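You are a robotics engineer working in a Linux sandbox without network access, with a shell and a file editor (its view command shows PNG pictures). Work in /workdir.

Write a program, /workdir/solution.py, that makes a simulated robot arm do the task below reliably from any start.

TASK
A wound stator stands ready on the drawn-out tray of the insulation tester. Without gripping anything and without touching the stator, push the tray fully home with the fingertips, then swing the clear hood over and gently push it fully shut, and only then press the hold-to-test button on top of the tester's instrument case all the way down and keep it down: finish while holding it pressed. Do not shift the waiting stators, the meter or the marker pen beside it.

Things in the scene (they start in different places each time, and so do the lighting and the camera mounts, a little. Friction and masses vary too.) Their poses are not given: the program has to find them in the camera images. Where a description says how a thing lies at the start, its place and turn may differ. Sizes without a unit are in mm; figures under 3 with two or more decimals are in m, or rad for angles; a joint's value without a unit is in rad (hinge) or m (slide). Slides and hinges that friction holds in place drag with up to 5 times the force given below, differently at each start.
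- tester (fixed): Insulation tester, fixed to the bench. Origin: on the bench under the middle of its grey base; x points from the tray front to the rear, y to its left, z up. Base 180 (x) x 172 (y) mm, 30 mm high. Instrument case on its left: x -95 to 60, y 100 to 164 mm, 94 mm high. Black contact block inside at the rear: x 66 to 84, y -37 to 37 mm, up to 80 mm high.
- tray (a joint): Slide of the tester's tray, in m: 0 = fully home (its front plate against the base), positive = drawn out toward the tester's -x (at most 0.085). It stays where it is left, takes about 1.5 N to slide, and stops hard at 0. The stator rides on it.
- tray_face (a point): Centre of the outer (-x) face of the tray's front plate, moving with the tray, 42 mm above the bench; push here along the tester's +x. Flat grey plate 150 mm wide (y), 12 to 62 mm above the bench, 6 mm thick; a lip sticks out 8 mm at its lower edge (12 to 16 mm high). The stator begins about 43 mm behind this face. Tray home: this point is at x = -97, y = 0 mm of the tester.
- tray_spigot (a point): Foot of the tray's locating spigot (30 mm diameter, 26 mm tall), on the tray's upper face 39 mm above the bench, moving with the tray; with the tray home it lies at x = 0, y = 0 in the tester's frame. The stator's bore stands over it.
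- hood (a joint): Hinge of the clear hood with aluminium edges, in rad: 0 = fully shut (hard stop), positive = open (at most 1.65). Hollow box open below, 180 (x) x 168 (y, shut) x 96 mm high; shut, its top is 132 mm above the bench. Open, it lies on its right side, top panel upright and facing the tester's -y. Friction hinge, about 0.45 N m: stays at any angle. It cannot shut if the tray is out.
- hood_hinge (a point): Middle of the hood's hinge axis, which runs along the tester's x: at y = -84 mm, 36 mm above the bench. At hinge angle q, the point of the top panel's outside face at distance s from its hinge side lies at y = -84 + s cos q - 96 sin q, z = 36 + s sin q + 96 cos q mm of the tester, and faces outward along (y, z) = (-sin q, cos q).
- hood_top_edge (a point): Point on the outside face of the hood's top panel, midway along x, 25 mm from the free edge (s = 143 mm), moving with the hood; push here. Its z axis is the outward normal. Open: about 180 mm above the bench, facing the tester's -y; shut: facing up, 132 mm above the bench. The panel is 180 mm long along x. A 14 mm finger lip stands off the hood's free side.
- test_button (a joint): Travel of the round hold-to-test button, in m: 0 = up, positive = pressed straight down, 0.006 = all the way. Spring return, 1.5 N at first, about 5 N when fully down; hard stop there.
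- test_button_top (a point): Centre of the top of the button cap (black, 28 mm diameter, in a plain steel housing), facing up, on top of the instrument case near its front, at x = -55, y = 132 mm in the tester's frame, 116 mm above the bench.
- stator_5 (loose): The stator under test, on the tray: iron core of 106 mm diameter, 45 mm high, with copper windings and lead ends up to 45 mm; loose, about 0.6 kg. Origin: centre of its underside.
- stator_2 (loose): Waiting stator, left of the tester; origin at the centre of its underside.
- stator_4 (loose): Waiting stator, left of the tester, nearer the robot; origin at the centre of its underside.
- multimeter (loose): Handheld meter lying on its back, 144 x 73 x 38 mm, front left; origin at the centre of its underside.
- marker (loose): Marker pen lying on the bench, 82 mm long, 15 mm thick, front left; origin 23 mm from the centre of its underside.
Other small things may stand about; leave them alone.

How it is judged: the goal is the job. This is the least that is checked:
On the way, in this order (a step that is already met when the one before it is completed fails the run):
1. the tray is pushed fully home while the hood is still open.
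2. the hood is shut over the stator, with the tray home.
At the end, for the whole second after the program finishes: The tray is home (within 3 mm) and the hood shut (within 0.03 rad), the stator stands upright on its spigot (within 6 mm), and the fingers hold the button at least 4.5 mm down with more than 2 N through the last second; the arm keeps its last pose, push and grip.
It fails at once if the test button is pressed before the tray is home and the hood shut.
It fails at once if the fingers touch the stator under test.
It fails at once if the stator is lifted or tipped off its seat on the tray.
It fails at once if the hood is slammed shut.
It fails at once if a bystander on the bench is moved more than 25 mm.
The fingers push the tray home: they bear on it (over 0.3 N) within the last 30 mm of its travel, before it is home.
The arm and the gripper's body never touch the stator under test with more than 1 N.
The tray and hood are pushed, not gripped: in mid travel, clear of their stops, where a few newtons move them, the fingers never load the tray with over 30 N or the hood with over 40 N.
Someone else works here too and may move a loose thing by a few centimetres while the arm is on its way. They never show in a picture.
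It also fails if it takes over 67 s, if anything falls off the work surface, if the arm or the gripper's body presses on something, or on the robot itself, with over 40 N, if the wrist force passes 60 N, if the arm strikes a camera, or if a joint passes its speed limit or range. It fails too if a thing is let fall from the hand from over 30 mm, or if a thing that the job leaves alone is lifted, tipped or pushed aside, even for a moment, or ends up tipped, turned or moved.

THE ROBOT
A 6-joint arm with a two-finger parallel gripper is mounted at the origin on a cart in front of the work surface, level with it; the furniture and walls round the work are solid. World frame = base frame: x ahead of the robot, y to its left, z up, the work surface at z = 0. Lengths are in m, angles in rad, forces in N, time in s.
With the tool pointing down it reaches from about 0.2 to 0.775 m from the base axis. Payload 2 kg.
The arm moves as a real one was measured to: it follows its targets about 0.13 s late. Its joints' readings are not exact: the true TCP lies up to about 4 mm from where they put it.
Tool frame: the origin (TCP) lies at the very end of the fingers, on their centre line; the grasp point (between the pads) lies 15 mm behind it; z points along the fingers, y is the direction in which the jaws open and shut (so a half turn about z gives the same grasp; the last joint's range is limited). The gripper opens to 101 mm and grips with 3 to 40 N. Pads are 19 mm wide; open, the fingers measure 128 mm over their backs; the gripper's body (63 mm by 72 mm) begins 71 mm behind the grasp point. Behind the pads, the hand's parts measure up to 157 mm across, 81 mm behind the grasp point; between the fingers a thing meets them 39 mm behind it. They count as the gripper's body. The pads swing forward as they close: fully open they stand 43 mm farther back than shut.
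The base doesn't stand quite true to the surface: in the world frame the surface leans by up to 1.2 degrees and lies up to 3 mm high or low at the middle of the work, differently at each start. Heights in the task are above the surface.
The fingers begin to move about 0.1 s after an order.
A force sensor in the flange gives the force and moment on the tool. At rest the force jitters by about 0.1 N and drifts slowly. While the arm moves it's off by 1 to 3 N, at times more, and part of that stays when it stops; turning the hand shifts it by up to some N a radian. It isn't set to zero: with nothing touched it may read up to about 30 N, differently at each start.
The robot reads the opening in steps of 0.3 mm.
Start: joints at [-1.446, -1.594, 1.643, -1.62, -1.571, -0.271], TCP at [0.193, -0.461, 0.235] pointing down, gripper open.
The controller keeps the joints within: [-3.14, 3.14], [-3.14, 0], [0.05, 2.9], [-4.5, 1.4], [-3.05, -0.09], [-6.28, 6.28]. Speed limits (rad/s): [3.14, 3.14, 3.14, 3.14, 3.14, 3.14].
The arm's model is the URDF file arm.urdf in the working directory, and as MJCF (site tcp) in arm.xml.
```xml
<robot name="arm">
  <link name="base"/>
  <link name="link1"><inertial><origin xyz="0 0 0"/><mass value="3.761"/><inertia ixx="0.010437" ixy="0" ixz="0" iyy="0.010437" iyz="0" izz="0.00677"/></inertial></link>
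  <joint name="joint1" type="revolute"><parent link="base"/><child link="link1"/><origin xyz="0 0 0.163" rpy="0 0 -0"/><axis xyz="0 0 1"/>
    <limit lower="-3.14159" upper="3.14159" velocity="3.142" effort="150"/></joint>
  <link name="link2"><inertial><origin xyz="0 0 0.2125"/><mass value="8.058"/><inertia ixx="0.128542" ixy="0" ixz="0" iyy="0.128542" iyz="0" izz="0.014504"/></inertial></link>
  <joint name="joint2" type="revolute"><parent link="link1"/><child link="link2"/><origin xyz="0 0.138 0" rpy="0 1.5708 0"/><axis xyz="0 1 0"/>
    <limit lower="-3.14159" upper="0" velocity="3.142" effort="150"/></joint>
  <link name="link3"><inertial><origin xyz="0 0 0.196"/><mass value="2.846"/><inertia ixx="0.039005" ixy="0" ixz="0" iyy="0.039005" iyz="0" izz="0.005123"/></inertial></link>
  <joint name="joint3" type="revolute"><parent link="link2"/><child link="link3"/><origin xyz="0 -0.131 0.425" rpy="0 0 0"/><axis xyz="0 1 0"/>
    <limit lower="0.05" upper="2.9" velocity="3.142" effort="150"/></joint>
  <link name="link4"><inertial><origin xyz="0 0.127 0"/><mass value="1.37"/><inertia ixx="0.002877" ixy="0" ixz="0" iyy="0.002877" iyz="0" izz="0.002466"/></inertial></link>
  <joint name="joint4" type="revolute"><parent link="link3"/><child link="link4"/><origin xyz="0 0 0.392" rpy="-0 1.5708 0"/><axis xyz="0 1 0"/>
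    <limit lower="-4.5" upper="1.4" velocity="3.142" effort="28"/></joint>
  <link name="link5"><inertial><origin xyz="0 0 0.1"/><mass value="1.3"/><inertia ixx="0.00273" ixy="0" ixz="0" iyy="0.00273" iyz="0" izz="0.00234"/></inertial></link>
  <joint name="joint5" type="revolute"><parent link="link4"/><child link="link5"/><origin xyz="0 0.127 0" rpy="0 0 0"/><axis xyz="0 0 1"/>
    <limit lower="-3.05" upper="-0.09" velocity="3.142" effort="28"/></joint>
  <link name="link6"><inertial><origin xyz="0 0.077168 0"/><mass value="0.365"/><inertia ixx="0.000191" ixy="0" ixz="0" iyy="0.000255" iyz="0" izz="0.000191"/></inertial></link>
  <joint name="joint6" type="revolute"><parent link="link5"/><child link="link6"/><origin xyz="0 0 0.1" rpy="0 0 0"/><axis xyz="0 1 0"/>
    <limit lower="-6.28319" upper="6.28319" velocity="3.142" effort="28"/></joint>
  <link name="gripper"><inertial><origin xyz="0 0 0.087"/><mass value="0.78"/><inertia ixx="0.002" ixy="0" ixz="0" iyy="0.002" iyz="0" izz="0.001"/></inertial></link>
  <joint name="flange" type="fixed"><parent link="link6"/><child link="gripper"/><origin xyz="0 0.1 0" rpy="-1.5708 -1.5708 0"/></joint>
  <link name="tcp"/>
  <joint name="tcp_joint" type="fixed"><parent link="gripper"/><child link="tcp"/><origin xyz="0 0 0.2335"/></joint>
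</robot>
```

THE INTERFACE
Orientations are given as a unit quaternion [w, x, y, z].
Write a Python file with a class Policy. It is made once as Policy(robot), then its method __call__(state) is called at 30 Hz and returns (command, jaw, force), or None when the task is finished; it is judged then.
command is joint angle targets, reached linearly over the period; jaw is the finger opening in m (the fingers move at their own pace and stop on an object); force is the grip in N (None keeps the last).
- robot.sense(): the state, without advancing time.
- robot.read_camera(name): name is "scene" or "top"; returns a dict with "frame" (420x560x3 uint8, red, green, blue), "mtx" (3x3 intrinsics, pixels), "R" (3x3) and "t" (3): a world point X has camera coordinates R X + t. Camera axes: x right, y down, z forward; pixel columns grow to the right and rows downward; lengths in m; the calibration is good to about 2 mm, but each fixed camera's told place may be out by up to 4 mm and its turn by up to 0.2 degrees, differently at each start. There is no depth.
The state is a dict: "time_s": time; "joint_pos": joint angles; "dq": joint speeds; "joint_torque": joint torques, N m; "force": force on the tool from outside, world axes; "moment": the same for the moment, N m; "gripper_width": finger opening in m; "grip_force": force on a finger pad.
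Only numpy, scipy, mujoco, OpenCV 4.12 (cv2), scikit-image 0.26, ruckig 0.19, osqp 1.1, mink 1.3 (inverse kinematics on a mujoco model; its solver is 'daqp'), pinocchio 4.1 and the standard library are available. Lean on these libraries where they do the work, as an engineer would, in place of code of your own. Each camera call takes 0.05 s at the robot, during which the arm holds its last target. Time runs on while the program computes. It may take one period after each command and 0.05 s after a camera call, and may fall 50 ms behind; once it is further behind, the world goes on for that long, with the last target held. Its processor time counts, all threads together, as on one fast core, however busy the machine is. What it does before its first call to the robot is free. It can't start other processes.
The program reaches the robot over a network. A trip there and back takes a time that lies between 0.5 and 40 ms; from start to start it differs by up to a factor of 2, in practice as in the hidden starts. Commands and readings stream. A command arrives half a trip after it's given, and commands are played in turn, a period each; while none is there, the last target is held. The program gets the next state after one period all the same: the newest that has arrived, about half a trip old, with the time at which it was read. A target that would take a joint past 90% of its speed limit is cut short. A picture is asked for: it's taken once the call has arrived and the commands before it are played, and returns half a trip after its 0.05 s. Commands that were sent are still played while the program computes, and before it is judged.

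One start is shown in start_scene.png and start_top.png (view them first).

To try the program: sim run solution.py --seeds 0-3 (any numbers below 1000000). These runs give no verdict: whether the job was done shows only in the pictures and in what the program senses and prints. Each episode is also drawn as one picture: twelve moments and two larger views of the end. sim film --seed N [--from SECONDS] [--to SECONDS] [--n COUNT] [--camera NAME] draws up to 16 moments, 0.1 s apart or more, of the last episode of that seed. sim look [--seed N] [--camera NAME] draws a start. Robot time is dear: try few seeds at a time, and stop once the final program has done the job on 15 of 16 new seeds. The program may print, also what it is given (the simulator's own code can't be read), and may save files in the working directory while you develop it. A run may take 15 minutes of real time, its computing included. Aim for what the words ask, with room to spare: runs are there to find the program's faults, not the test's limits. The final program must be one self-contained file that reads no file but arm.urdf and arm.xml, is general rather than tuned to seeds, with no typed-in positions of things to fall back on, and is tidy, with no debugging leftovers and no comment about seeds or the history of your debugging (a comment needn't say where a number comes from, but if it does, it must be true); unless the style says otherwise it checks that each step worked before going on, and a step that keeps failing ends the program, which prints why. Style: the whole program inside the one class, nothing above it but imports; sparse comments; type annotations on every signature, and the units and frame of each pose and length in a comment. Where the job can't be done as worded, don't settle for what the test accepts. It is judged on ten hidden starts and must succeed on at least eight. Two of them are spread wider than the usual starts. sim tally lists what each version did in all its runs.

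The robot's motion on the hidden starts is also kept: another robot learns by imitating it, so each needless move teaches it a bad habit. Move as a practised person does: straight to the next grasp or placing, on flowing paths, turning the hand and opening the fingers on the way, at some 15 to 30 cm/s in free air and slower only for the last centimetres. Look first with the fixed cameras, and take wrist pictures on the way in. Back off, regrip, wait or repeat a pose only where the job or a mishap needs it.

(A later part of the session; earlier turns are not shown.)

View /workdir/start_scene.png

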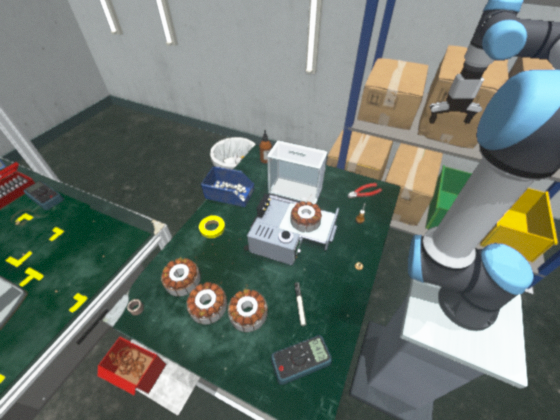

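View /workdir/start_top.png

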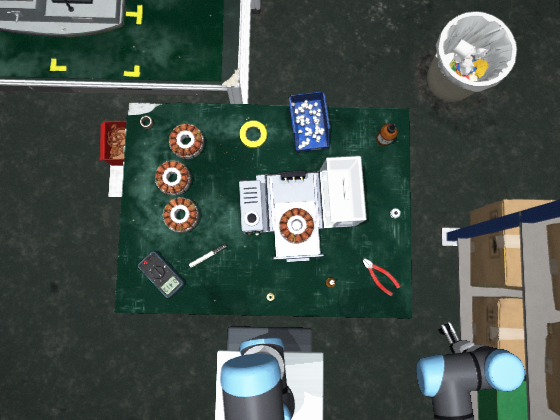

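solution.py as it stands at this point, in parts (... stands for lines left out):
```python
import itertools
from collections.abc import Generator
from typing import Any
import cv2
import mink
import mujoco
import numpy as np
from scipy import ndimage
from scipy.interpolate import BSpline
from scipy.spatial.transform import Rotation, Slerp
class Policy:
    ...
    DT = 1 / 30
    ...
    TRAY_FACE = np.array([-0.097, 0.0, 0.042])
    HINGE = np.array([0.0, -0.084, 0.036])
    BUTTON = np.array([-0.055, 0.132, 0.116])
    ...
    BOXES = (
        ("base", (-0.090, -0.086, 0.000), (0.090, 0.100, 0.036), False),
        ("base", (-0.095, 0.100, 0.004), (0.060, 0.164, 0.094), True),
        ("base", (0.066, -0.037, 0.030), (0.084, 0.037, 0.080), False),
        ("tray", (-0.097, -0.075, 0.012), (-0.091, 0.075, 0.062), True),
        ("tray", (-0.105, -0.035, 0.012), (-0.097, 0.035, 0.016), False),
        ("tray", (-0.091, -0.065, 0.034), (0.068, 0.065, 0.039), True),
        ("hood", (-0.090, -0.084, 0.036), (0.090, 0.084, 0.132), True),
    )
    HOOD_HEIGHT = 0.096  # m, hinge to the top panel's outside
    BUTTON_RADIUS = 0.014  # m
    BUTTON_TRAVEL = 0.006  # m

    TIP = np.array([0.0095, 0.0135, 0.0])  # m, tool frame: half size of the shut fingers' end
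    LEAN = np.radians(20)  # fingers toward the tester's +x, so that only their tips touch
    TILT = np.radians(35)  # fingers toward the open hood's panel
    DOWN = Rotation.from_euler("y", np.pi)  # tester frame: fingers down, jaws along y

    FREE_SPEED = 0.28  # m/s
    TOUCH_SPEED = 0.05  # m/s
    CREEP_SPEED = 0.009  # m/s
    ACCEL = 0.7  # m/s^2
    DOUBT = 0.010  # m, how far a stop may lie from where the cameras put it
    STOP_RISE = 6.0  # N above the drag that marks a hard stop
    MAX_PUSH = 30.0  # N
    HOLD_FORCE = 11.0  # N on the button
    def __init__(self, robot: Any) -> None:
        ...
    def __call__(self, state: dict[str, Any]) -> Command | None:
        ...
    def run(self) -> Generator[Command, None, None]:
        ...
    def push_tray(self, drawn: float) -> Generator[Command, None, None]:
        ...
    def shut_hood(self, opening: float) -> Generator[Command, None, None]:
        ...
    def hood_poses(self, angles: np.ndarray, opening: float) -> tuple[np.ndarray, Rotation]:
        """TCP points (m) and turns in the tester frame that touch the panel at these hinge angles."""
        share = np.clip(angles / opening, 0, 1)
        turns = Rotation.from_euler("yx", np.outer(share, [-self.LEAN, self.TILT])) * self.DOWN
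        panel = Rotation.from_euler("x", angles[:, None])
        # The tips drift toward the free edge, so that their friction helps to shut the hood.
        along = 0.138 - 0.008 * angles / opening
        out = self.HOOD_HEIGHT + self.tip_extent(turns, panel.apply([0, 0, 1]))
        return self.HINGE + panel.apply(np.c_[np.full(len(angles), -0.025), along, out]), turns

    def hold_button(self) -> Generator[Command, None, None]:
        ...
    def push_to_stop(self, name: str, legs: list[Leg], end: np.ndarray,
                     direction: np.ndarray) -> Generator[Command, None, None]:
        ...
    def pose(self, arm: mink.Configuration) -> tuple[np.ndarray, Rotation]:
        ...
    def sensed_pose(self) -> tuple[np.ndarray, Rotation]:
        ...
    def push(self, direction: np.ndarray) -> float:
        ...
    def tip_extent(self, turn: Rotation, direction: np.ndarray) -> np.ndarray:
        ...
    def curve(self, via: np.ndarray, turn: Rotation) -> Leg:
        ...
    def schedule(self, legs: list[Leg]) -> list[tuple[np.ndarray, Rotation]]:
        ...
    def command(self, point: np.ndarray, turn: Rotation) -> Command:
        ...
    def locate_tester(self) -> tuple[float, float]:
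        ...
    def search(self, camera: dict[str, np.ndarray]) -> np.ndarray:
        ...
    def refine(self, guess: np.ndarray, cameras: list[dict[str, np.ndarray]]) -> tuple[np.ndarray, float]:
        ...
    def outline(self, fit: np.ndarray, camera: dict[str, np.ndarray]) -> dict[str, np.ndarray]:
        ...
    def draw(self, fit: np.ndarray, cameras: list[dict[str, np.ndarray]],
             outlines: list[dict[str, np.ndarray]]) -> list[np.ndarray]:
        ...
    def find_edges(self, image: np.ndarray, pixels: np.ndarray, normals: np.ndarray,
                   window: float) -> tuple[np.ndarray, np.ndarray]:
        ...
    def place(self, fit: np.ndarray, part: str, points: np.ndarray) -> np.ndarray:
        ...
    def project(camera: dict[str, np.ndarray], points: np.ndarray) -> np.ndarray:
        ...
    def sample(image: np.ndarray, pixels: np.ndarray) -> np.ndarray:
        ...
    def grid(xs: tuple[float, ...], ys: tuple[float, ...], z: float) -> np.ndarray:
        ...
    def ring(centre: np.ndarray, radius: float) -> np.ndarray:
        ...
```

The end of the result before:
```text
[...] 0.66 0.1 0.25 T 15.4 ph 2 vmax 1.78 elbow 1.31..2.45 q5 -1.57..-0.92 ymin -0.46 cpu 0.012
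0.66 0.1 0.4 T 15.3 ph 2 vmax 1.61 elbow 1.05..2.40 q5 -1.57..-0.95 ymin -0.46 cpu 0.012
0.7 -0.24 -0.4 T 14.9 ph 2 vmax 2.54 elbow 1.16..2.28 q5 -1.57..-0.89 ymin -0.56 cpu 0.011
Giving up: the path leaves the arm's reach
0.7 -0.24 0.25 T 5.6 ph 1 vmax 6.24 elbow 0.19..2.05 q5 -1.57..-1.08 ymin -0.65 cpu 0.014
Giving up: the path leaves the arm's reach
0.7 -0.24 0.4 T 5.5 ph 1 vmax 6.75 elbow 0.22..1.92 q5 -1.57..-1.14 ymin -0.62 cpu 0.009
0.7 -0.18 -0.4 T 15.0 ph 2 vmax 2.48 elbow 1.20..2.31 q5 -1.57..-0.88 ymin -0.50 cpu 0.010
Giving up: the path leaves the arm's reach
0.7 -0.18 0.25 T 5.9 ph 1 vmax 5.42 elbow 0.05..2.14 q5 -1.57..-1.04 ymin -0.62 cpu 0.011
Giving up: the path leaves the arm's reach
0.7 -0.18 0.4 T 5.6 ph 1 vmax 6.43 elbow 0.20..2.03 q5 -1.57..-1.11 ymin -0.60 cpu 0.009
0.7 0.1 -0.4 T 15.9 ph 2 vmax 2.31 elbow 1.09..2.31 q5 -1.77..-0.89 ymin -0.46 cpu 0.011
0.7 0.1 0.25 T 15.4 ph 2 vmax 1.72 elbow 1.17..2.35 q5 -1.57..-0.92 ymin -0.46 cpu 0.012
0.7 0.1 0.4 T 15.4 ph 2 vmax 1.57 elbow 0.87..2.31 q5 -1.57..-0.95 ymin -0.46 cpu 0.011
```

```bash
cd /workdir; python - <<'E'
s=open('solution.py').read()
s=s.replace('DOWN = Rotation.from_euler("y", np.pi)','DOWN = Rotation.from_euler("x", np.pi)')
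s=s.replace('''        turns = Rotation.from_euler("yx", np.outer(share, [-self.LEAN, self.TILT])) * self.DOWN
''','''        # The farther the open hood is from the robot, the more the wrist has to stay behind the fingers.
        wrist = self.origin + self.turn.apply([-0.13, -0.38, 0])  # m, world frame, roughly
        lean = np.interp(np.hypot(*wrist[:2]), [0.72, 0.92], [self.LEAN, np.radians(50)])
        turns = Rotation.from_euler("yx", np.outer(share, [-lean, self.TILT])) * self.DOWN
''')
open('solution.py','w').write(s)
E
python dev/off.py w | grep -v felt
cat > dev/log.py <<'E'

import pickle as _pk, os as _os, time as _time
_Base = Policy
class Policy(_Base):
    def __init__(self, robot):
        super().__init__(robot); self.L=[]; self.cams=[]
        rc=robot.read_camera
    def locate_tester(self):
        r=super().locate_tester(); self.o0=self.origin.copy(); self.r0=r; return r
    def refine(self,g,cams):
        self.cams=cams; return super().refine(g,cams)
    def __call__(self, s):
        c=super().__call__(s)
        o=self.origin; self.origin=getattr(self,'o0',o)
        p,_=self.sensed_pose(); t,_=self.pose(self.target); self.origin=o
        self.L.append(np.r_[s['time_s'],p,t,-self.turn.inv().apply(s['force']),s['gripper_width'],s['grip_force']])
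        if c is None:
            end={n:self.robot.read_camera(n) for n in ('top','scene')}
            name='/workdir/logs/%d_%d.pkl'%(_time.time(),_os.getpid()); print(name)
            _pk.dump(dict(L=np.array(self.L),cams=self.cams,end=end,o=self.o0,r=self.r0,turn=self.turn.as_rotvec()),open(name,'wb'))
        return c
E
mkdir -p logs; cat solution.py dev/log.py > dev/try.py; time sim run dev/try.py --seeds 0
```

```text
0.53 -0.24 -0.4 T 14.6 ph 2 vmax 1.28 elbow 1.62..2.63 q5 -1.57..-0.94 ymin -0.56 cpu 0.006
0.53 -0.24 0.25 T 14.2 ph 2 vmax 1.82 elbow 0.88..2.32 q5 -1.57..-0.90 ymin -0.68 cpu 0.006
0.53 -0.24 0.4 T 14.1 ph 2 vmax 2.09 elbow 0.68..2.20 q5 -1.57..-0.86 ymin -0.70 cpu 0.009
0.53 -0.18 -0.4 T 14.8 ph 2 vmax 1.34 elbow 1.64..2.67 q5 -1.57..-0.93 ymin -0.50 cpu 0.006
0.53 -0.18 0.25 T 14.3 ph 2 vmax 1.52 elbow 1.00..2.43 q5 -1.57..-0.98 ymin -0.63 cpu 0.012
0.53 -0.18 0.4 T 14.3 ph 2 vmax 1.78 elbow 0.86..2.32 q5 -1.57..-0.94 ymin -0.64 cpu 0.009
0.53 0.1 -0.4 T 15.7 ph 2 vmax 2.94 elbow 1.64..2.54 q5 -1.81..-0.89 ymin -0.46 cpu 0.007
0.53 0.1 0.25 T 15.2 ph 2 vmax 1.38 elbow 1.64..2.69 q5 -1.57..-0.97 ymin -0.46 cpu 0.009
0.53 0.1 0.4 T 15.1 ph 2 vmax 1.29 elbow 1.47..2.65 q5 -1.57..-1.00 ymin -0.46 cpu 0.010
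0.66 -0.24 -0.4 T 14.8 ph 2 vmax 1.05 elbow 1.31..2.38 q5 -1.57..-0.89 ymin -0.56 cpu 0.053
0.66 -0.24 0.25 T 14.5 ph 2 vmax 1.33 elbow 0.86..2.12 q5 -1.57..-0.65 ymin -0.67 cpu 0.006
0.66 -0.24 0.4 T 14.5 ph 2 vmax 1.68 elbow 0.49..2.00 q5 -1.57..-0.63 ymin -0.70 cpu 0.007
0.66 -0.18 -0.4 T 15.0 ph 2 vmax 1.09 elbow 1.35..2.41 q5 -1.57..-0.89 ymin -0.50 cpu 0.006
0.66 -0.18 0.25 T 14.6 ph 2 vmax 1.30 elbow 0.96..2.22 q5 -1.57..-0.73 ymin -0.62 cpu 0.006
0.66 -0.18 0.4 T 14.6 ph 2 vmax 1.44 elbow 0.78..2.11 q5 -1.57..-0.66 ymin -0.64 cpu 0.007
0.66 0.1 -0.4 T 15.8 ph 2 vmax 1.60 elbow 1.24..2.38 q5 -1.78..-0.88 ymin -0.46 cpu 0.009
0.66 0.1 0.25 T 15.4 ph 2 vmax 1.14 elbow 1.31..2.45 q5 -1.57..-0.92 ymin -0.46 cpu 0.006
0.66 0.1 0.4 T 15.3 ph 2 vmax 1.23 elbow 1.16..2.40 q5 -1.57..-0.89 ymin -0.46 cpu 0.008
0.7 -0.24 -0.4 T 14.9 ph 2 vmax 0.99 elbow 1.16..2.28 q5 -1.57..-0.89 ymin -0.56 cpu 0.006
0.7 -0.24 0.25 T 14.7 ph 2 vmax 1.26 elbow 0.84..2.05 q5 -1.57..-0.58 ymin -0.67 cpu 0.007
0.7 -0.24 0.4 T 14.7 ph 2 vmax 1.92 elbow 0.19..1.92 q5 -1.57..-0.62 ymin -0.70 cpu 0.007
0.7 -0.18 -0.4 T 15.0 ph 2 vmax 1.02 elbow 1.20..2.31 q5 -1.57..-0.88 ymin -0.50 cpu 0.006
0.7 -0.18 0.25 T 14.7 ph 2 vmax 1.21 elbow 0.97..2.14 q5 -1.57..-0.65 ymin -0.61 cpu 0.009
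0.7 -0.18 0.4 T 14.7 ph 2 vmax 1.42 elbow 0.71..2.03 q5 -1.57..-0.60 ymin -0.64 cpu 0.010
0.7 0.1 -0.4 T 15.9 ph 2 vmax 1.41 elbow 1.09..2.31 q5 -1.77..-0.89 ymin -0.46 cpu 0.007
0.7 0.1 0.25 T 15.4 ph 2 vmax 1.12 elbow 1.22..2.35 q5 -1.57..-0.89 ymin -0.46 cpu 0.007
0.7 0.1 0.4 T 15.4 ph 2 vmax 1.14 elbow 1.16..2.31 q5 -1.57..-0.81 ymin -0.46 cpu 0.007
seed 0: ran (17.37 s, 0.3 s of it while the program computed)
  peaks (forces smoothed over 0.04 s; joint_speed as a share of its limit): {'wrist_N': 31.17, 'joint_speed': 0.37}
  printed:
    tester at [ 0.596 -0.177 -0.   ] m, turned -0.24 rad; tray 0.079 m, hood 1.63 rad; 89% of its outline matched
    tray: stop felt +1.7 mm from where it was expected
    hood: stop felt +0.9 mm from where it was expected
    /workdir/logs/1799215985_1347.pkl
seed 0 drawn, picture: /workdir/pics/film_17_0.png
1 run

real	1m4.436s
user	0m0.044s
sys	0m0.012s
```

View /workdir/pics/film_17_0.png

```bash
cd /workdir; cat > dev/tab.py <<'E'
import pickle,sys,numpy as np
np.set_printoptions(precision=1,suppress=True,linewidth=200)
L=pickle.load(open(sys.argv[1],'rb'))['L']; a,b,n=float(sys.argv[2]),float(sys.argv[3]),int(sys.argv[4])
f0=L[:4,7:10].mean(0)
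for r in L[(L[:,0]>=a)&(L[:,0]<=b)][::n]: print('%.2f'%r[0],r[1:4]*1000,r[4:7]*1000,r[7:10]-f0,'%.1f %.0f'%(r[10]*1000,r[11]))
E
python dev/tab.py logs/*.pkl 0 20 2
```

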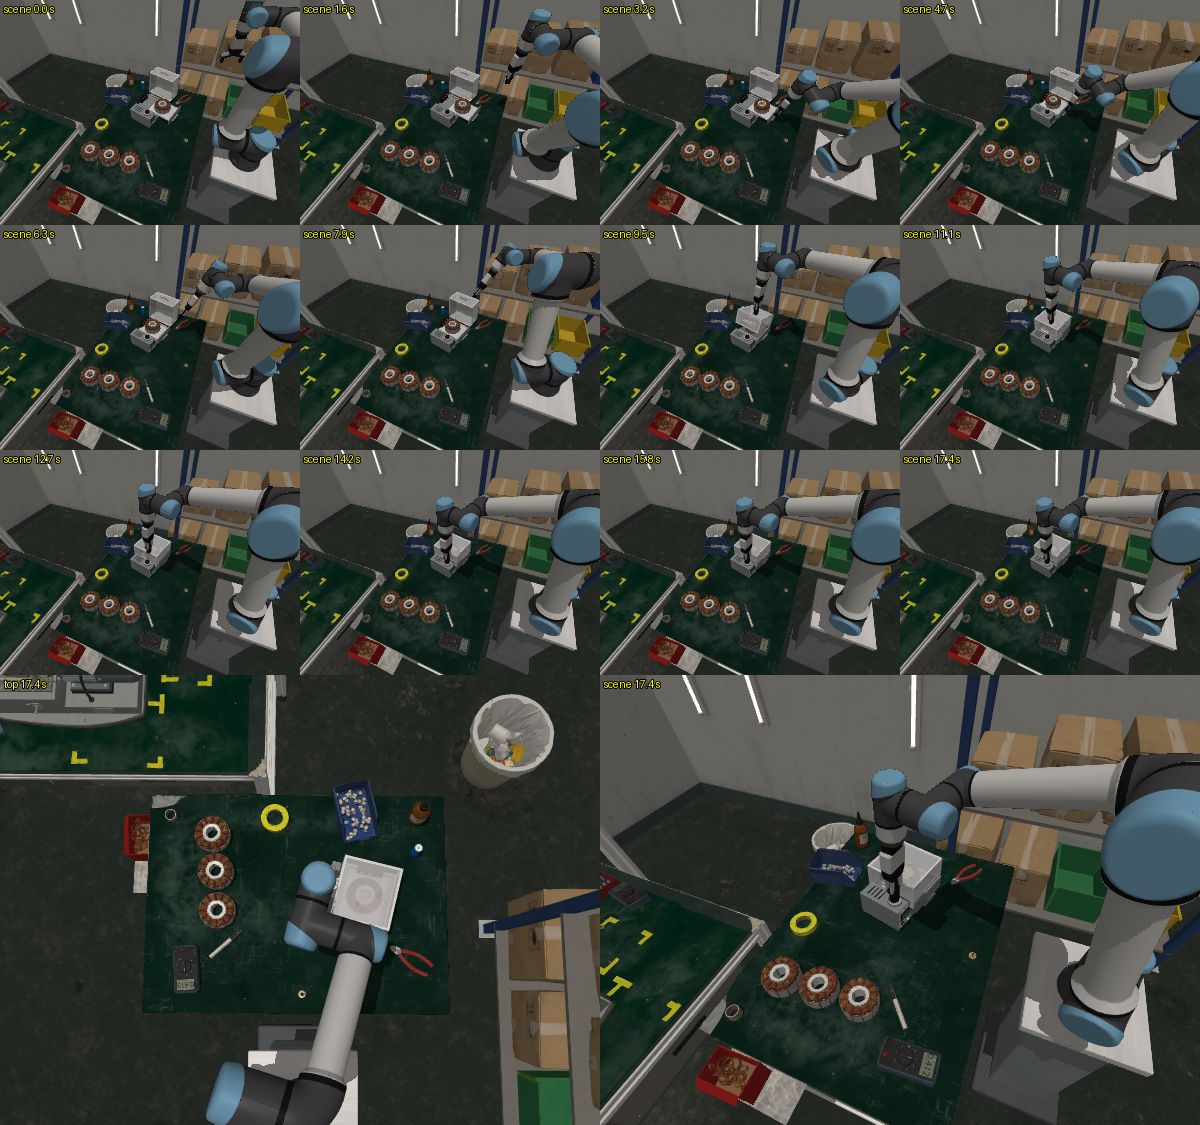

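```text
0.00 [-324.4 -372.9  233.7] [-324.3 -372.6  233.7] [ 0.1 -0.2 -0.1] 100.7 0
0.52 [-324.4 -372.9  233.7] [-323.8 -371.   233.6] [-0.2 -0.1 -0.1] 100.7 0
0.58 [-324.3 -372.8  233.6] [-322.9 -367.8  233.6] [ 0.5 -0.1  0.3] 100.7 0
0.65 [-324.1 -371.9  233.6] [-321.5 -362.4  233.6] [ 0.3 -0.1 -0.4] 97.2 0
0.72 [-323.5 -369.9  233.6] [-319.1 -353.7  233.5] [0.6 0.4 0.2] 91.6 0
0.78 [-322.5 -366.2  233.5] [-315.8 -341.7  233.3] [ 1.4  0.4 -0.2] 84.8 0
0.85 [-320.8 -360.   233.5] [-311.7 -326.8  233. ] [-0.   1.5 -0.2] 76.4 0
0.92 [-318.2 -350.8  233.4] [-307.1 -309.9  232.6] [0.5 1.2 0.9] 66.9 0
0.98 [-314.8 -338.6  233.2] [-302.2 -292.   232. ] [0.9 1.3 0.8] 55.9 0
1.05 [-310.6 -323.9  232.9] [-297.2 -274.   231.2] [ 0.6  0.5 -0.1] 44.2 0
1.12 [-306.  -307.3  232.6] [-292.3 -256.   230.3] [ 1.7 -0.2  0.2] 34.5 0
1.18 [-301.2 -289.9  232. ] [-287.4 -238.   229.1] [0.4 0.5 0.2] 26.0 0
1.25 [-296.3 -272.1  231.2] [-282.5 -220.1  227.7] [1.5 0.4 0.1] 17.6 0
1.32 [-291.4 -254.2  230.3] [-277.6 -202.1  226. ] [2.8 0.5 1.1] 9.1 0
1.38 [-286.5 -236.3  229.1] [-272.7 -184.2  224.1] [ 1.6 -1.4  0.2] 1.0 0
1.45 [-281.6 -218.3  227.7] [-267.9 -166.3  221.8] [2.2 1.6 0.6] 0.0 0
1.52 [-276.7 -200.4  225.9] [-263.  -148.5  219.1] [ 2.5 -0.6  0.7] -0.0 0
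1.58 [-271.8 -182.5  223.9] [-258.2 -130.8  215.8] [ 3.1 -0.3  0.2] -0.0 0
1.65 [-266.9 -164.7  221.5] [-253.5 -113.1  212. ] [ 3.4 -0.3 -0.1] -0.0 0
1.72 [-262.1 -146.9  218.7] [-248.7  -95.7  207.4] [ 3.5 -0.6  1.1] -0.0 0
1.78 [-257.3 -129.2  215.3] [-244.1  -78.5  201.9] [6.4 1.2 1.4] -0.0 0
1.85 [-252.5 -111.6  211.3] [-239.6  -61.7  195. ] [3.6 1.5 1.7] -0.0 0
1.92 [-247.8  -94.3  206.5] [-235.4  -45.7  186.4] [3.8 1.6 0.6] -0.0 0
1.98 [-243.2  -77.2  200.7] [-231.7  -31.7  175.8] [5.  2.6 1.2] -0.0 0
2.05 [-238.7  -60.8  193.4] [-228.8  -20.8  163.2] [4.  1.8 1. ] -0.0 0
2.12 [-234.6  -45.5  184.4] [-226.8  -13.2  148.6] [6.3 2.7 0.4] -0.0 0
2.18 [-231.2  -32.4  173.6] [-225.5   -8.7  131.7] [6.8 2.2 1.7] -0.0 0
2.25 [-228.4  -22.1  160.7] [-224.5   -5.9  113.5] [5.6 2.4 0.6] -0.0 0
2.32 [-226.4  -14.9  145.7] [-223.3   -3.5   95.1] [6.8 1.7 0.2] -0.0 0
2.38 [-225.   -10.1  129. ] [-221.2   -1.9   77.9] [6.7 3.8 2.6] -0.0 0
2.45 [-223.6   -6.8  111.2] [-217.9   -0.8   63.2] [6.9 2.5 2.5] -0.0 0
2.52 [-222.    -4.3   93.5] [-213.1   -0.3   52.2] [7.2 4.  2.8] -0.0 0
2.58 [-219.7   -2.6   77.3] [-206.6   -0.    45.3] [6.8 3.4 2.7] -0.0 0
2.65 [-216.3   -1.4   63.7] [-200.1   -0.    42.5] [6.4 3.5 3.2] -0.0 0
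2.72 [-211.5   -0.7   53.5] [-195.1    0.    42. ] [6.8 2.2 4.2] -0.0 0
2.78 [-205.7   -0.3   47.2] [-191.5    0.    42. ] [5.6 3.3 4.4] -0.0 0
2.85 [-200.2   -0.1   44. ] [-188.1    0.    42. ] [6.1 4.4 2.6] -0.0 0
2.92 [-195.6   -0.    42.7] [-184.8    0.    42. ] [5.8 3.3 2.8] -0.0 0
2.98 [-191.6   -0.    42.2] [-181.5    0.    42. ] [6.5 3.9 2.3] -0.0 0
3.05 [-188.    -0.    42.1] [-178.1    0.    42. ] [6.  4.  2.3] -0.0 0
3.12 [-184.7   -0.    41.9] [-174.1    0.    42. ] [16.2  3.3 -2.9] 0.0 4
3.18 [-181.4   -0.1   41.9] [-168.8    0.    42. ] [14.3  3.5 -2.6] 0.0 4
3.25 [-177.8   -0.1   41.9] [-162.4    0.    42. ] [14.4  3.4 -3.2] 0.0 4
3.32 [-173.4   -0.1   41.9] [-155.7    0.    42. ] [14.3  4.  -2.3] 0.0 4
3.38 [-168.    -0.1   41.8] [-149.1    0.    42. ] [14.8  3.3 -1.5] 0.0 4
3.45 [-161.9   -0.1   41.8] [-142.4    0.    42. ] [14.9  3.3 -2.1] 0.0 4
3.52 [-155.5   -0.1   41.8] [-135.7    0.    42. ] [14.4  3.  -0.5] 0.0 4
3.58 [-148.9   -0.1   41.8] [-129.1    0.    42. ] [14.3  3.7 -0.9] 0.0 4
3.65 [-142.3   -0.1   41.7] [-122.8    0.    42. ] [14.9  3.5 -0.3] 0.0 4
3.72 [-135.7   -0.1   41.7] [-118.2    0.    42. ] [14.6  3.9 -0. ] 0.0 4
3.78 [-129.3   -0.1   41.7] [-115.9    0.    42. ] [13.8  4.3 -0.5] 0.0 4
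3.85 [-123.7   -0.1   41.6] [-115.    0.   42.] [13.3  4.  -0. ] 0.0 4
3.92 [-119.7   -0.1   41.6] [-114.4    0.    42. ] [13.2  3.7  0.9] 0.0 4
3.98 [-117.3   -0.1   41.6] [-113.8    0.    42. ] [13.7  4.  -0.2] 0.0 4
4.05 [-115.9   -0.1   41.6] [-113.2    0.    42. ] [13.8  3.9  0.2] 0.0 4
4.12 [-115.    -0.1   41.6] [-112.6    0.    42. ] [13.5  4.4 -0.2] 0.0 4
4.18 [-114.3   -0.1   41.6] [-112.    0.   42.] [13.8  4.2  0. ] 0.0 4
4.25 [-113.7   -0.1   41.6] [-111.4    0.    42. ] [13.5  4.  -0.4] 0.0 4
4.32 [-113.1   -0.1   41.6] [-110.8    0.    42. ] [13.8  3.8  0.2] 0.0 4
4.38 [-112.5   -0.1   41.6] [-110.2    0.    42. ] [14.2  4.3  0.3] 0.0 4
4.45 [-111.9   -0.1   41.6] [-109.6    0.    42. ] [13.9  3.9  0.3] 0.0 4
4.52 [-111.3   -0.1   41.6] [-109.    0.   42.] [14.   4.3  0.2] 0.0 4
4.58 [-110.7   -0.1   41.6] [-108.4    0.    42. ] [13.7  4.1  0. ] 0.0 4
4.65 [-110.1   -0.1   41.6] [-107.8    0.    42. ] [13.9  4.1  0.1] 0.0 4
4.72 [-109.5   -0.1   41.6] [-107.2    0.    42. ] [14.   4.1 -0.1] 0.0 4
4.78 [-108.9   -0.1   41.6] [-106.6    0.    42. ] [14.1  4.4  0.4] 0.0 4
4.85 [-108.3   -0.1   41.6] [-106.    0.   42.] [13.8  4.6  0.3] 0.0 4
4.92 [-107.7   -0.1   41.6] [-105.4    0.    42. ] [13.7  3.9  0. ] 0.0 4
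4.98 [-107.1   -0.1   41.6] [-104.8    0.    42. ] [13.9  4.1  0.4] 0.0 4
5.05 [-106.5   -0.1   41.6] [-104.2    0.    42. ] [14.1  4.4  0.1] 0.0 4
5.12 [-105.9   -0.1   41.6] [-103.6    0.    42. ] [14.2  4.4  0.2] 0.0 4
5.18 [-105.3   -0.1   41.6] [-103.    0.   42.] [14.   4.6  0.3] 0.0 4
5.25 [-104.7   -0.1   41.6] [-102.4    0.    42. ] [14.1  5.1  0.1] 0.0 4
5.32 [-104.2   -0.1   41.5] [-104.3   -0.1   41.5] [20.7  4.1 -4.5] 0.0 7
5.38 [-104.    -0.1   41.4] [-105.3   -0.1   41.6] [ 34.8   2.2 -17. ] 0.0 14
5.45 [-104.2   -0.2   41.4] [-108.5   -0.2   41.8] [23.5  3.  -9.2] 0.0 8
5.52 [-104.7   -0.1   41.6] [-114.4   -0.6   43.4] [7.2 4.2 1.9] 0.0 0
5.58 [-106.5   -0.1   41.7] [-121.8   -2.2   48.1] [6.  3.8 2.4] -0.0 0
5.65 [-110.5   -0.4   42.5] [-128.7   -5.7   56.6] [6.2 3.6 2.4] -0.0 0
5.72 [-116.4   -1.2   45.1] [-134.   -11.9   68.4] [5.3 3.8 3. ] -0.0 0
5.78 [-122.9   -3.3   50.6] [-137.6  -21.4   82. ] [5.7 3.9 2.8] -0.0 0
5.85 [-128.9   -7.5   59.4] [-139.7  -34.    95.2] [6.3 2.9 3.6] -0.0 0
5.92 [-133.5  -14.5   70.7] [-140.9  -48.9  106.4] [5.8 2.9 2.2] -0.0 0
5.98 [-136.6  -24.4   83.2] [-141.6  -65.4  115. ] [6.1 1.6 1.4] -0.0 0
6.05 [-138.7  -36.9   95.2] [-141.9  -82.8  121.6] [6.5 2.4 1.4] -0.0 0
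6.12 [-140.   -51.6  105.5] [-141.6 -100.7  126.8] [6.9 2.4 1.3] -0.0 0
6.18 [-140.8  -67.7  113.9] [-140.5 -118.9  131. ] [6.9 3.  0.1] -0.0 0
6.25 [-141.1  -84.8  120.6] [-138.5 -137.2  134.2] [7.5 3.3 0.5] -0.0 0
6.32 [-140.6 -102.5  126. ] [-135.3 -155.4  136.8] [ 7.5  4.1 -0.2] -0.0 0
6.38 [-139.4 -120.5  130.4] [-130.4 -173.3  138.8] [6.8 3.3 0.5] -0.0 0
6.45 [-137.1 -138.7  133.9] [-123.5 -190.4  140.2] [7.1 2.3 0.6] -0.0 0
6.52 [-133.5 -156.7  136.7] [-114.2 -205.4  141.1] [8.1 4.3 0.9] -0.0 0
6.58 [-128.3 -174.4  138.8] [-102.3 -217.5  141.7] [7.7 4.1 0.1] -0.0 0
6.65 [-121.  -190.9  140.4] [ -88.2 -226.5  142. ] [5.9 3.5 0.1] -0.0 0
6.72 [-111.4 -205.4  141.4] [ -72.9 -232.1  142.1] [ 6.3  4.1 -1.4] -0.0 0
6.78 [ -99.5 -217.1  142. ] [ -57.8 -234.   142.3] [ 7.4  4.4 -0.3] -0.0 0
6.85 [ -85.8 -225.7  142.2] [ -44.5 -232.2  142.7] [ 5.5  3.6 -1.9] -0.0 0
6.92 [ -71.3 -230.9  142.3] [ -34.1 -227.5  143.4] [ 7.8  4.  -1.4] -0.0 0
6.98 [ -57.2 -232.4  142.4] [ -27.4 -221.3  144.3] [ 6.1  3.6 -1. ] -0.0 0
7.05 [ -44.9 -230.5  142.7] [ -24.2 -215.9  145.2] [ 5.8  4.1 -1.5] -0.0 0
7.12 [ -35.4 -226.   143.4] [ -23.3 -212.4  146.9] [ 6.1  2.6 -1.4] -0.0 0
7.18 [ -29.1 -220.7  144.3] [ -23.3 -210.1  149.5] [ 6.3  2.3 -1.2] -0.0 0
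7.25 [ -25.7 -216.   145.4] [ -23.3 -207.9  152. ] [6.2 2.6 0.3] -0.0 0
7.32 [ -24.2 -212.7  147.4] [ -23.3 -205.6  154.4] [ 6.   2.7 -0.7] -0.0 0
7.38 [ -23.6 -210.1  149.8] [ -23.3 -203.3  156.8] [ 6.1  3.  -0.9] -0.0 0
7.45 [ -23.4 -207.7  152.2] [ -23.3 -200.9  159.1] [ 6.3  2.7 -0.6] -0.0 0
7.52 [ -23.3 -205.4  154.6] [ -23.3 -198.5  161.4] [ 6.1  2.7 -0.7] -0.0 0
7.58 [ -23.3 -203.1  157. ] [ -23.3 -196.   163.6] [ 5.8  2.7 -0.3] -0.0 0
7.65 [ -23.3 -200.7  159.2] [ -23.3 -193.5  165.8] [ 6.6  3.4 -0.6] -0.0 0
7.72 [ -23.3 -198.3  161.5] [ -23.3 -190.9  168. ] [5.6 5.4 3.2] -0.0 2
7.78 [ -23.4 -196.3  163.5] [ -23.3 -187.9  170.4] [5.2 6.6 4.3] -0.0 2
7.85 [ -23.4 -193.8  165.6] [ -23.3 -184.5  173. ] [5.1 7.3 3.5] -0.0 2
7.92 [ -23.5 -191.   167.9] [ -23.3 -180.3  176. ] [6.2 6.3 3.4] -0.0 2
7.98 [ -23.5 -187.9  170.3] [ -23.3 -175.2  179.4] [6.3 8.1 3.7] -0.0 2
8.05 [ -23.5 -184.3  173. ] [ -23.3 -169.   183.2] [6.1 7.2 4.2] -0.0 2
8.12 [ -23.5 -180.   176.1] [ -23.3 -161.6  187.2] [6.7 8.  3.2] -0.0 2
8.18 [ -23.5 -174.7  179.5] [ -23.3 -153.1  191.3] [6.5 7.9 3.2] -0.0 2
8.25 [ -23.5 -168.4  183.2] [ -23.3 -143.9  195.1] [6.1 9.1 2.9] -0.0 2
8.32 [ -23.5 -160.9  187.2] [ -23.3 -134.4  198.3] [6.6 8.9 2.6] -0.0 2
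8.38 [ -23.4 -152.4  191.2] [ -23.3 -124.8  201. ] [7.3 8.8 1.6] -0.0 2
8.45 [ -23.4 -143.4  194.8] [ -23.3 -115.   203.1] [7.5 8.7 1.5] -0.0 2
8.52 [ -23.3 -134.   198. ] [ -23.3 -105.1  204.6] [7.5 8.4 1.7] -0.0 2
8.58 [ -23.3 -124.4  200.6] [-23.3 -95.2 205.5] [6.6 8.4 2.3] -0.0 2
8.65 [ -23.3 -114.6  202.7] [-23.3 -85.2 205.8] [ 6.2 10.4  2. ] -0.0 2
8.72 [ -23.3 -104.7  204.1] [-23.3 -75.2 205.5] [ 6.2  8.9 -0.3] -0.0 2
8.78 [-23.2 -94.8 205. ] [-23.3 -65.2 204.6] [5.3 8.  0.4] -0.0 2
8.85 [-23.2 -84.8 205.3] [-23.3 -55.3 203.1] [7.6 8.3 1. ] -0.0 2
8.92 [-23.2 -74.8 204.9] [-23.3 -45.6 201. ] [ 7.4  8.6 -0.9] -0.0 2
8.98 [-23.2 -64.9 204. ] [-23.3 -35.9 198.4] [ 7.2  8.8 -1.4] -0.0 2
9.05 [-23.2 -55.  202.5] [-23.3 -26.6 195.2] [ 7.6  9.3 -0.8] -0.0 2
9.12 [-23.2 -45.3 200.4] [-23.3 -18.  191.7] [ 7.4  8.9 -1.5] -0.0 2
9.18 [-23.2 -35.8 197.8] [-23.3 -10.1 188.1] [ 6.9  8.4 -1.4] -0.0 2
9.25 [-23.1 -26.6 194.7] [-23.3  -3.  184.3] [ 6.9  7.8 -1.6] -0.0 2
9.32 [-23.1 -18.1 191.3] [-23.3   3.5 180.5] [ 6.9  7.3 -1.1] -0.0 2
9.38 [-23.1 -10.3 187.7] [-23.3   9.3 176.7] [ 7.   7.5 -1.6] -0.0 1
9.45 [-23.1  -3.2 184. ] [-23.3  14.6 172.9] [ 6.9  7.1 -2.2] -0.0 1
9.52 [-23.1   3.2 180.2] [-23.3  19.3 169.3] [ 7.7  7.2 -1.4] -0.0 1
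9.58 [-23.2   9.1 176.5] [-23.3  23.4 166. ] [ 6.9  7.  -1.9] -0.0 1
9.65 [-23.2  14.3 172.8] [-23.3  26.9 162.9] [ 6.5  7.7 -2.2] -0.0 1
9.72 [-23.2  19.  169.3] [-23.3  29.9 160.2] [ 7.7  7.  -1.3] -0.0 1
9.78 [-23.2  23.  166. ] [-23.3  32.5 157.7] [ 7.3  6.7 -1.9] -0.0 1
9.85 [-23.2  26.5 163. ] [-23.3  34.8 155.4] [ 7.2  6.4 -2.6] -0.0 1
9.92 [-23.2  29.6 160.2] [-23.3  36.7 153.4] [ 7.5  6.2 -1.9] -0.0 1
9.98 [-23.2  32.2 157.8] [-23.3  38.4 151.6] [ 8.1  6.2 -1.6] -0.0 1
10.05 [-23.2  34.4 155.5] [-23.3  39.9 150. ] [ 7.8  5.7 -1.8] -0.0 1
10.12 [-23.2  36.4 153.5] [-23.3  41.1 148.6] [ 6.7  6.2 -1.6] -0.0 1
10.18 [-23.2  38.  151.8] [-23.3  42.2 147.4] [ 7.6  6.1 -1.7] -0.0 1
10.25 [-23.2  39.5 150.2] [-23.3  43.2 146.3] [ 8.2  6.3 -2.3] -0.0 1
10.32 [-23.2  40.8 148.8] [-23.3  44.  145.3] [ 7.6  6.9 -2.1] -0.0 1
10.38 [-23.2  41.9 147.5] [-23.3  44.7 144.4] [ 7.9  6.3 -1.9] -0.0 1
10.45 [-23.2  42.8 146.4] [-23.3  45.3 143.6] [ 7.9  5.7 -1.7] -0.0 1
10.52 [-23.2  43.6 145.4] [-23.3  45.9 142.9] [ 7.8  6.1 -2. ] -0.0 1
10.58 [-23.2  44.4 144.6] [-23.3  46.4 142.3] [ 7.7  6.2 -2.3] -0.0 1
10.65 [-23.2  45.  143.8] [-23.3  46.8 141.8] [ 7.3  6.3 -2.6] -0.0 1
10.72 [-23.2  45.6 143.1] [-23.3  47.3 141.2] [ 7.7  6.3 -2.9] -0.0 1
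10.78 [-23.2  46.  142.5] [-23.3  47.7 140.6] [ 8.1  6.6 -2.4] -0.0 1
10.85 [-23.2  46.5 141.9] [-23.3  48.2 140.1] [ 8.1  6.2 -2.1] -0.0 1
10.92 [-23.2  47.  141.3] [-23.3  48.6 139.5] [ 7.6  6.1 -2. ] -0.0 1
10.98 [-23.2  47.4 140.7] [-23.3  49.  138.9] [ 7.5  6.1 -2. ] -0.0 1
11.05 [-23.2  47.9 140.2] [-23.3  49.5 138.3] [ 7.5  6.  -2. ] -0.0 1
11.12 [-23.2  48.3 139.6] [-23.3  49.9 137.8] [ 8.4  6.7 -1.9] -0.0 1
11.18 [-23.2  48.7 139. ] [-23.3  50.3 137.2] [ 8.1  6.1 -1.6] -0.0 1
11.25 [-23.2  49.2 138.4] [-23.3  50.8 136.6] [ 8.1  6.2 -2. ] -0.0 1
11.32 [-23.2  49.6 137.9] [-23.3  51.2 136. ] [ 8.4  6.5 -1.9] -0.0 1
11.38 [-23.2  50.  137.3] [-23.3  51.6 135.4] [ 8.5  6.3 -2.1] -0.0 1
11.45 [-23.2  50.5 136.7] [-23.3  52.  134.8] [ 8.2  6.1 -1.8] -0.0 1
11.52 [-23.2  50.9 136.1] [-23.3  52.4 134.3] [ 8.1  6.  -2. ] -0.0 1
11.58 [-23.2  51.3 135.5] [-23.3  52.9 133.7] [ 8.   5.9 -2. ] -0.0 1
11.65 [-23.2  51.7 134.9] [-23.3  53.3 133.1] [ 8.1  5.8 -2.7] -0.0 1
11.72 [-23.2  52.1 134.4] [-23.3  53.7 132.5] [ 8.   6.1 -2.3] -0.0 1
11.78 [-23.3  52.6 133.8] [-23.3  54.1 131.9] [ 7.5  6.1 -2.3] -0.0 1
11.85 [-23.3  53.  133.2] [-23.3  54.5 131.3] [ 8.2  6.3 -2.3] -0.0 1
11.92 [-23.3  53.4 132.6] [-23.3  55.  130.8] [ 7.4  5.8 -2.4] -0.0 1
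11.98 [-23.2  53.8 132. ] [-23.3  55.4 130.2] [ 7.4  5.7 -2.3] -0.0 1
12.05 [-23.2  54.3 131.5] [-23.3  55.9 129.6] [ 7.9  5.8 -1.8] -0.0 1
12.12 [-23.2  54.5 131.1] [-23.2  54.5 131.2] [ 11.    7.9 -10.2] -0.0 5
12.18 [-23.1  54.7 131. ] [-23.2  54.6 132.2] [ 14.2   9.7 -16.2] 0.0 8
12.25 [-23.2  54.4 131.2] [-23.4  55.2 135.4] [10.8  7.8 -6.5] -0.0 3
12.32 [-23.2  54.6 131.6] [-24.6  58.2 140.6] [7.  3.4 0.5] -0.0 0
12.38 [-23.4  55.  133.3] [-27.3  65.2 145.7] [7.4 3.8 0.5] -0.0 0
12.45 [-24.   56.5 136.7] [-31.6  76.2 149.1] [ 7.6  4.6 -0. ] -0.0 0
12.52 [-25.6  60.6 141.3] [-37.   90.2 150. ] [7.  4.  0.6] -0.0 0
12.58 [-28.4  68.3 145.5] [-42.7 104.9 147.8] [ 6.5  4.3 -0. ] -0.0 0
12.65 [-32.6  79.3 148.1] [-47.6 117.4 142.9] [ 6.6  4.2 -0.9] -0.0 0
12.72 [-37.5  92.5 148.4] [-51.  126.  136.2] [ 7.5  4.7 -0.1] -0.0 0
12.78 [-42.6 105.7 146. ] [-52.7 130.4 129.3] [ 8.1  3.5 -1.1] -0.0 0
12.85 [-47.  116.8 141.3] [-53.2 131.8 124.2] [ 8.1  3.2 -0.7] -0.0 0
12.92 [-50.1 124.5 135.2] [-53.3 132.  121.6] [7.3 3.6 0.3] -0.0 0
12.98 [-52.  128.9 129.3] [-53.3 132.  120.6] [ 7.2  3.6 -0.1] -0.0 0
13.05 [-52.9 130.9 125. ] [-53.3 132.  120. ] [6.9 3.7 0.1] -0.0 0
13.12 [-53.2 131.6 122.4] [-53.3 132.  119.4] [ 7.4  3.5 -0. ] -0.0 0
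13.18 [-53.3 131.9 121. ] [-53.3 132.  118.8] [ 7.3  3.5 -0.2] -0.0 0
13.25 [-53.3 132.  120.1] [-53.3 132.  118.2] [ 7.2  3.9 -0.2] -0.0 0
13.32 [-53.3 132.  119.4] [-53.3 132.  117.6] [ 6.9  4.3 -0.2] -0.0 0
13.38 [-53.3 132.  118.7] [-53.3 132.  117. ] [7.2 3.8 0. ] -0.0 0
13.45 [-53.3 132.  118.1] [-53.3 132.  116.4] [ 7.8  3.5 -0.6] -0.0 0
13.52 [-53.3 132.  117.5] [-53.3 132.  115.8] [ 7.6  3.3 -0.5] -0.0 0
13.58 [-53.3 132.  116.9] [-53.3 132.  115.2] [ 7.2  3.6 -0.3] -0.0 0
13.65 [-53.3 132.  116.3] [-53.3 132.  114.6] [ 7.5  3.8 -1.3] 0.0 1
13.72 [-53.2 132.  115.8] [-53.3 132.  114. ] [ 7.9  3.7 -1.7] 0.0 1
13.78 [-53.2 132.  115.2] [-53.3 132.  113.4] [ 7.8  3.4 -2.4] 0.0 1
13.85 [-53.2 132.  114.6] [-53.3 132.  112.8] [ 8.1  3.5 -2.8] 0.0 1
13.92 [-53.2 132.  114.1] [-53.3 132.  112.2] [ 8.7  3.7 -2.9] 0.0 1
13.98 [-53.2 132.  113.5] [-53.3 132.  111.6] [ 8.8  3.5 -3.8] 0.0 1
14.05 [-53.2 132.  112.9] [-53.3 132.  111. ] [ 9.1  3.2 -3.6] 0.0 2
14.12 [-53.2 132.  112.3] [-53.3 132.  110.4] [ 8.6  3.7 -4.2] 0.0 2
14.18 [-53.2 132.  111.8] [-53.3 132.  109.8] [ 8.9  3.4 -4.5] 0.0 2
14.25 [-53.2 132.  111.2] [-53.3 132.  109.2] [ 9.2  3.4 -4.8] 0.0 2
14.32 [-53.2 132.1 110.6] [-53.3 132.  108.6] [ 9.6  3.4 -5.2] 0.0 2
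14.38 [-53.2 132.1 110.1] [-53.2 132.1 110.1] [ 11.9   3.5 -11.3] 0.0 6
14.45 [-53.1 132.1 109.9] [-53.2 132.1 110.1] [ 15.1   3.6 -18.1] 0.0 9
14.52 [-53.2 132.1 110.1] [-53.2 132.1 110.2] [ 12.9   3.8 -10.6] 0.0 5
14.58 [-53.2 132.1 110.3] [-53.2 132.1 110.1] [10.4  3.7 -5.3] 0.0 3
14.65 [-53.2 132.1 110.3] [-53.2 132.1 110.1] [10.1  4.1 -4.8] 0.0 2
14.72 [-53.2 132.1 110.4] [-53.2 132.1 110. ] [ 9.6  4.1 -5. ] 0.0 2
14.78 [-53.2 132.1 110.4] [-53.2 132.1 110. ] [ 9.9  3.9 -4.9] 0.0 2
14.85 [-53.2 132.1 110.3] [-53.2 132.1 109.9] [ 9.7  4.2 -4.9] 0.0 2
14.92 [-53.2 132.1 110.3] [-53.2 132.1 109.9] [ 9.6  4.1 -5.2] 0.0 3
14.98 [-53.2 132.1 110.3] [-53.2 132.1 109.8] [10.2  3.9 -5.7] 0.0 3
15.05 [-53.2 132.1 110.3] [-53.2 132.1 109.8] [10.2  4.  -6.5] 0.0 3
15.12 [-53.2 132.1 110.3] [-53.2 132.1 109.8] [10.5  4.  -6.7] 0.0 3
15.18 [-53.2 132.1 110.2] [-53.2 132.1 109.7] [11.   3.8 -7.3] 0.0 4
15.25 [-53.2 132.1 110.2] [-53.2 132.1 109.7] [11.   3.8 -7.9] 0.0 4
15.32 [-53.2 132.1 110.2] [-53.2 132.1 109.7] [11.   4.1 -8.1] 0.0 4
15.38 [-53.2 132.1 110.2] [-53.2 132.1 109.6] [11.5  4.1 -8.1] 0.0 4
15.45 [-53.2 132.1 110.2] [-53.2 132.1 109.6] [11.3  3.8 -8.6] 0.0 4
15.52 [-53.2 132.1 110.2] [-53.2 132.1 109.6] [11.7  4.4 -8.9] 0.0 4
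15.58 [-53.2 132.1 110.2] [-53.2 132.1 109.6] [11.6  4.  -9. ] 0.0 4
15.65 [-53.2 132.1 110.2] [-53.2 132.1 109.6] [11.5  4.2 -9.2] 0.0 5
15.72 [-53.2 132.1 110.2] [-53.2 132.1 109.6] [11.7  3.9 -9.4] 0.0 5
15.78 [-53.2 132.1 110.2] [-53.2 132.1 109.5] [11.7  3.9 -9.6] 0.0 5
15.85 [-53.2 132.1 110.2] [-53.2 132.1 109.5] [ 12.1   3.8 -10. ] 0.0 5
```

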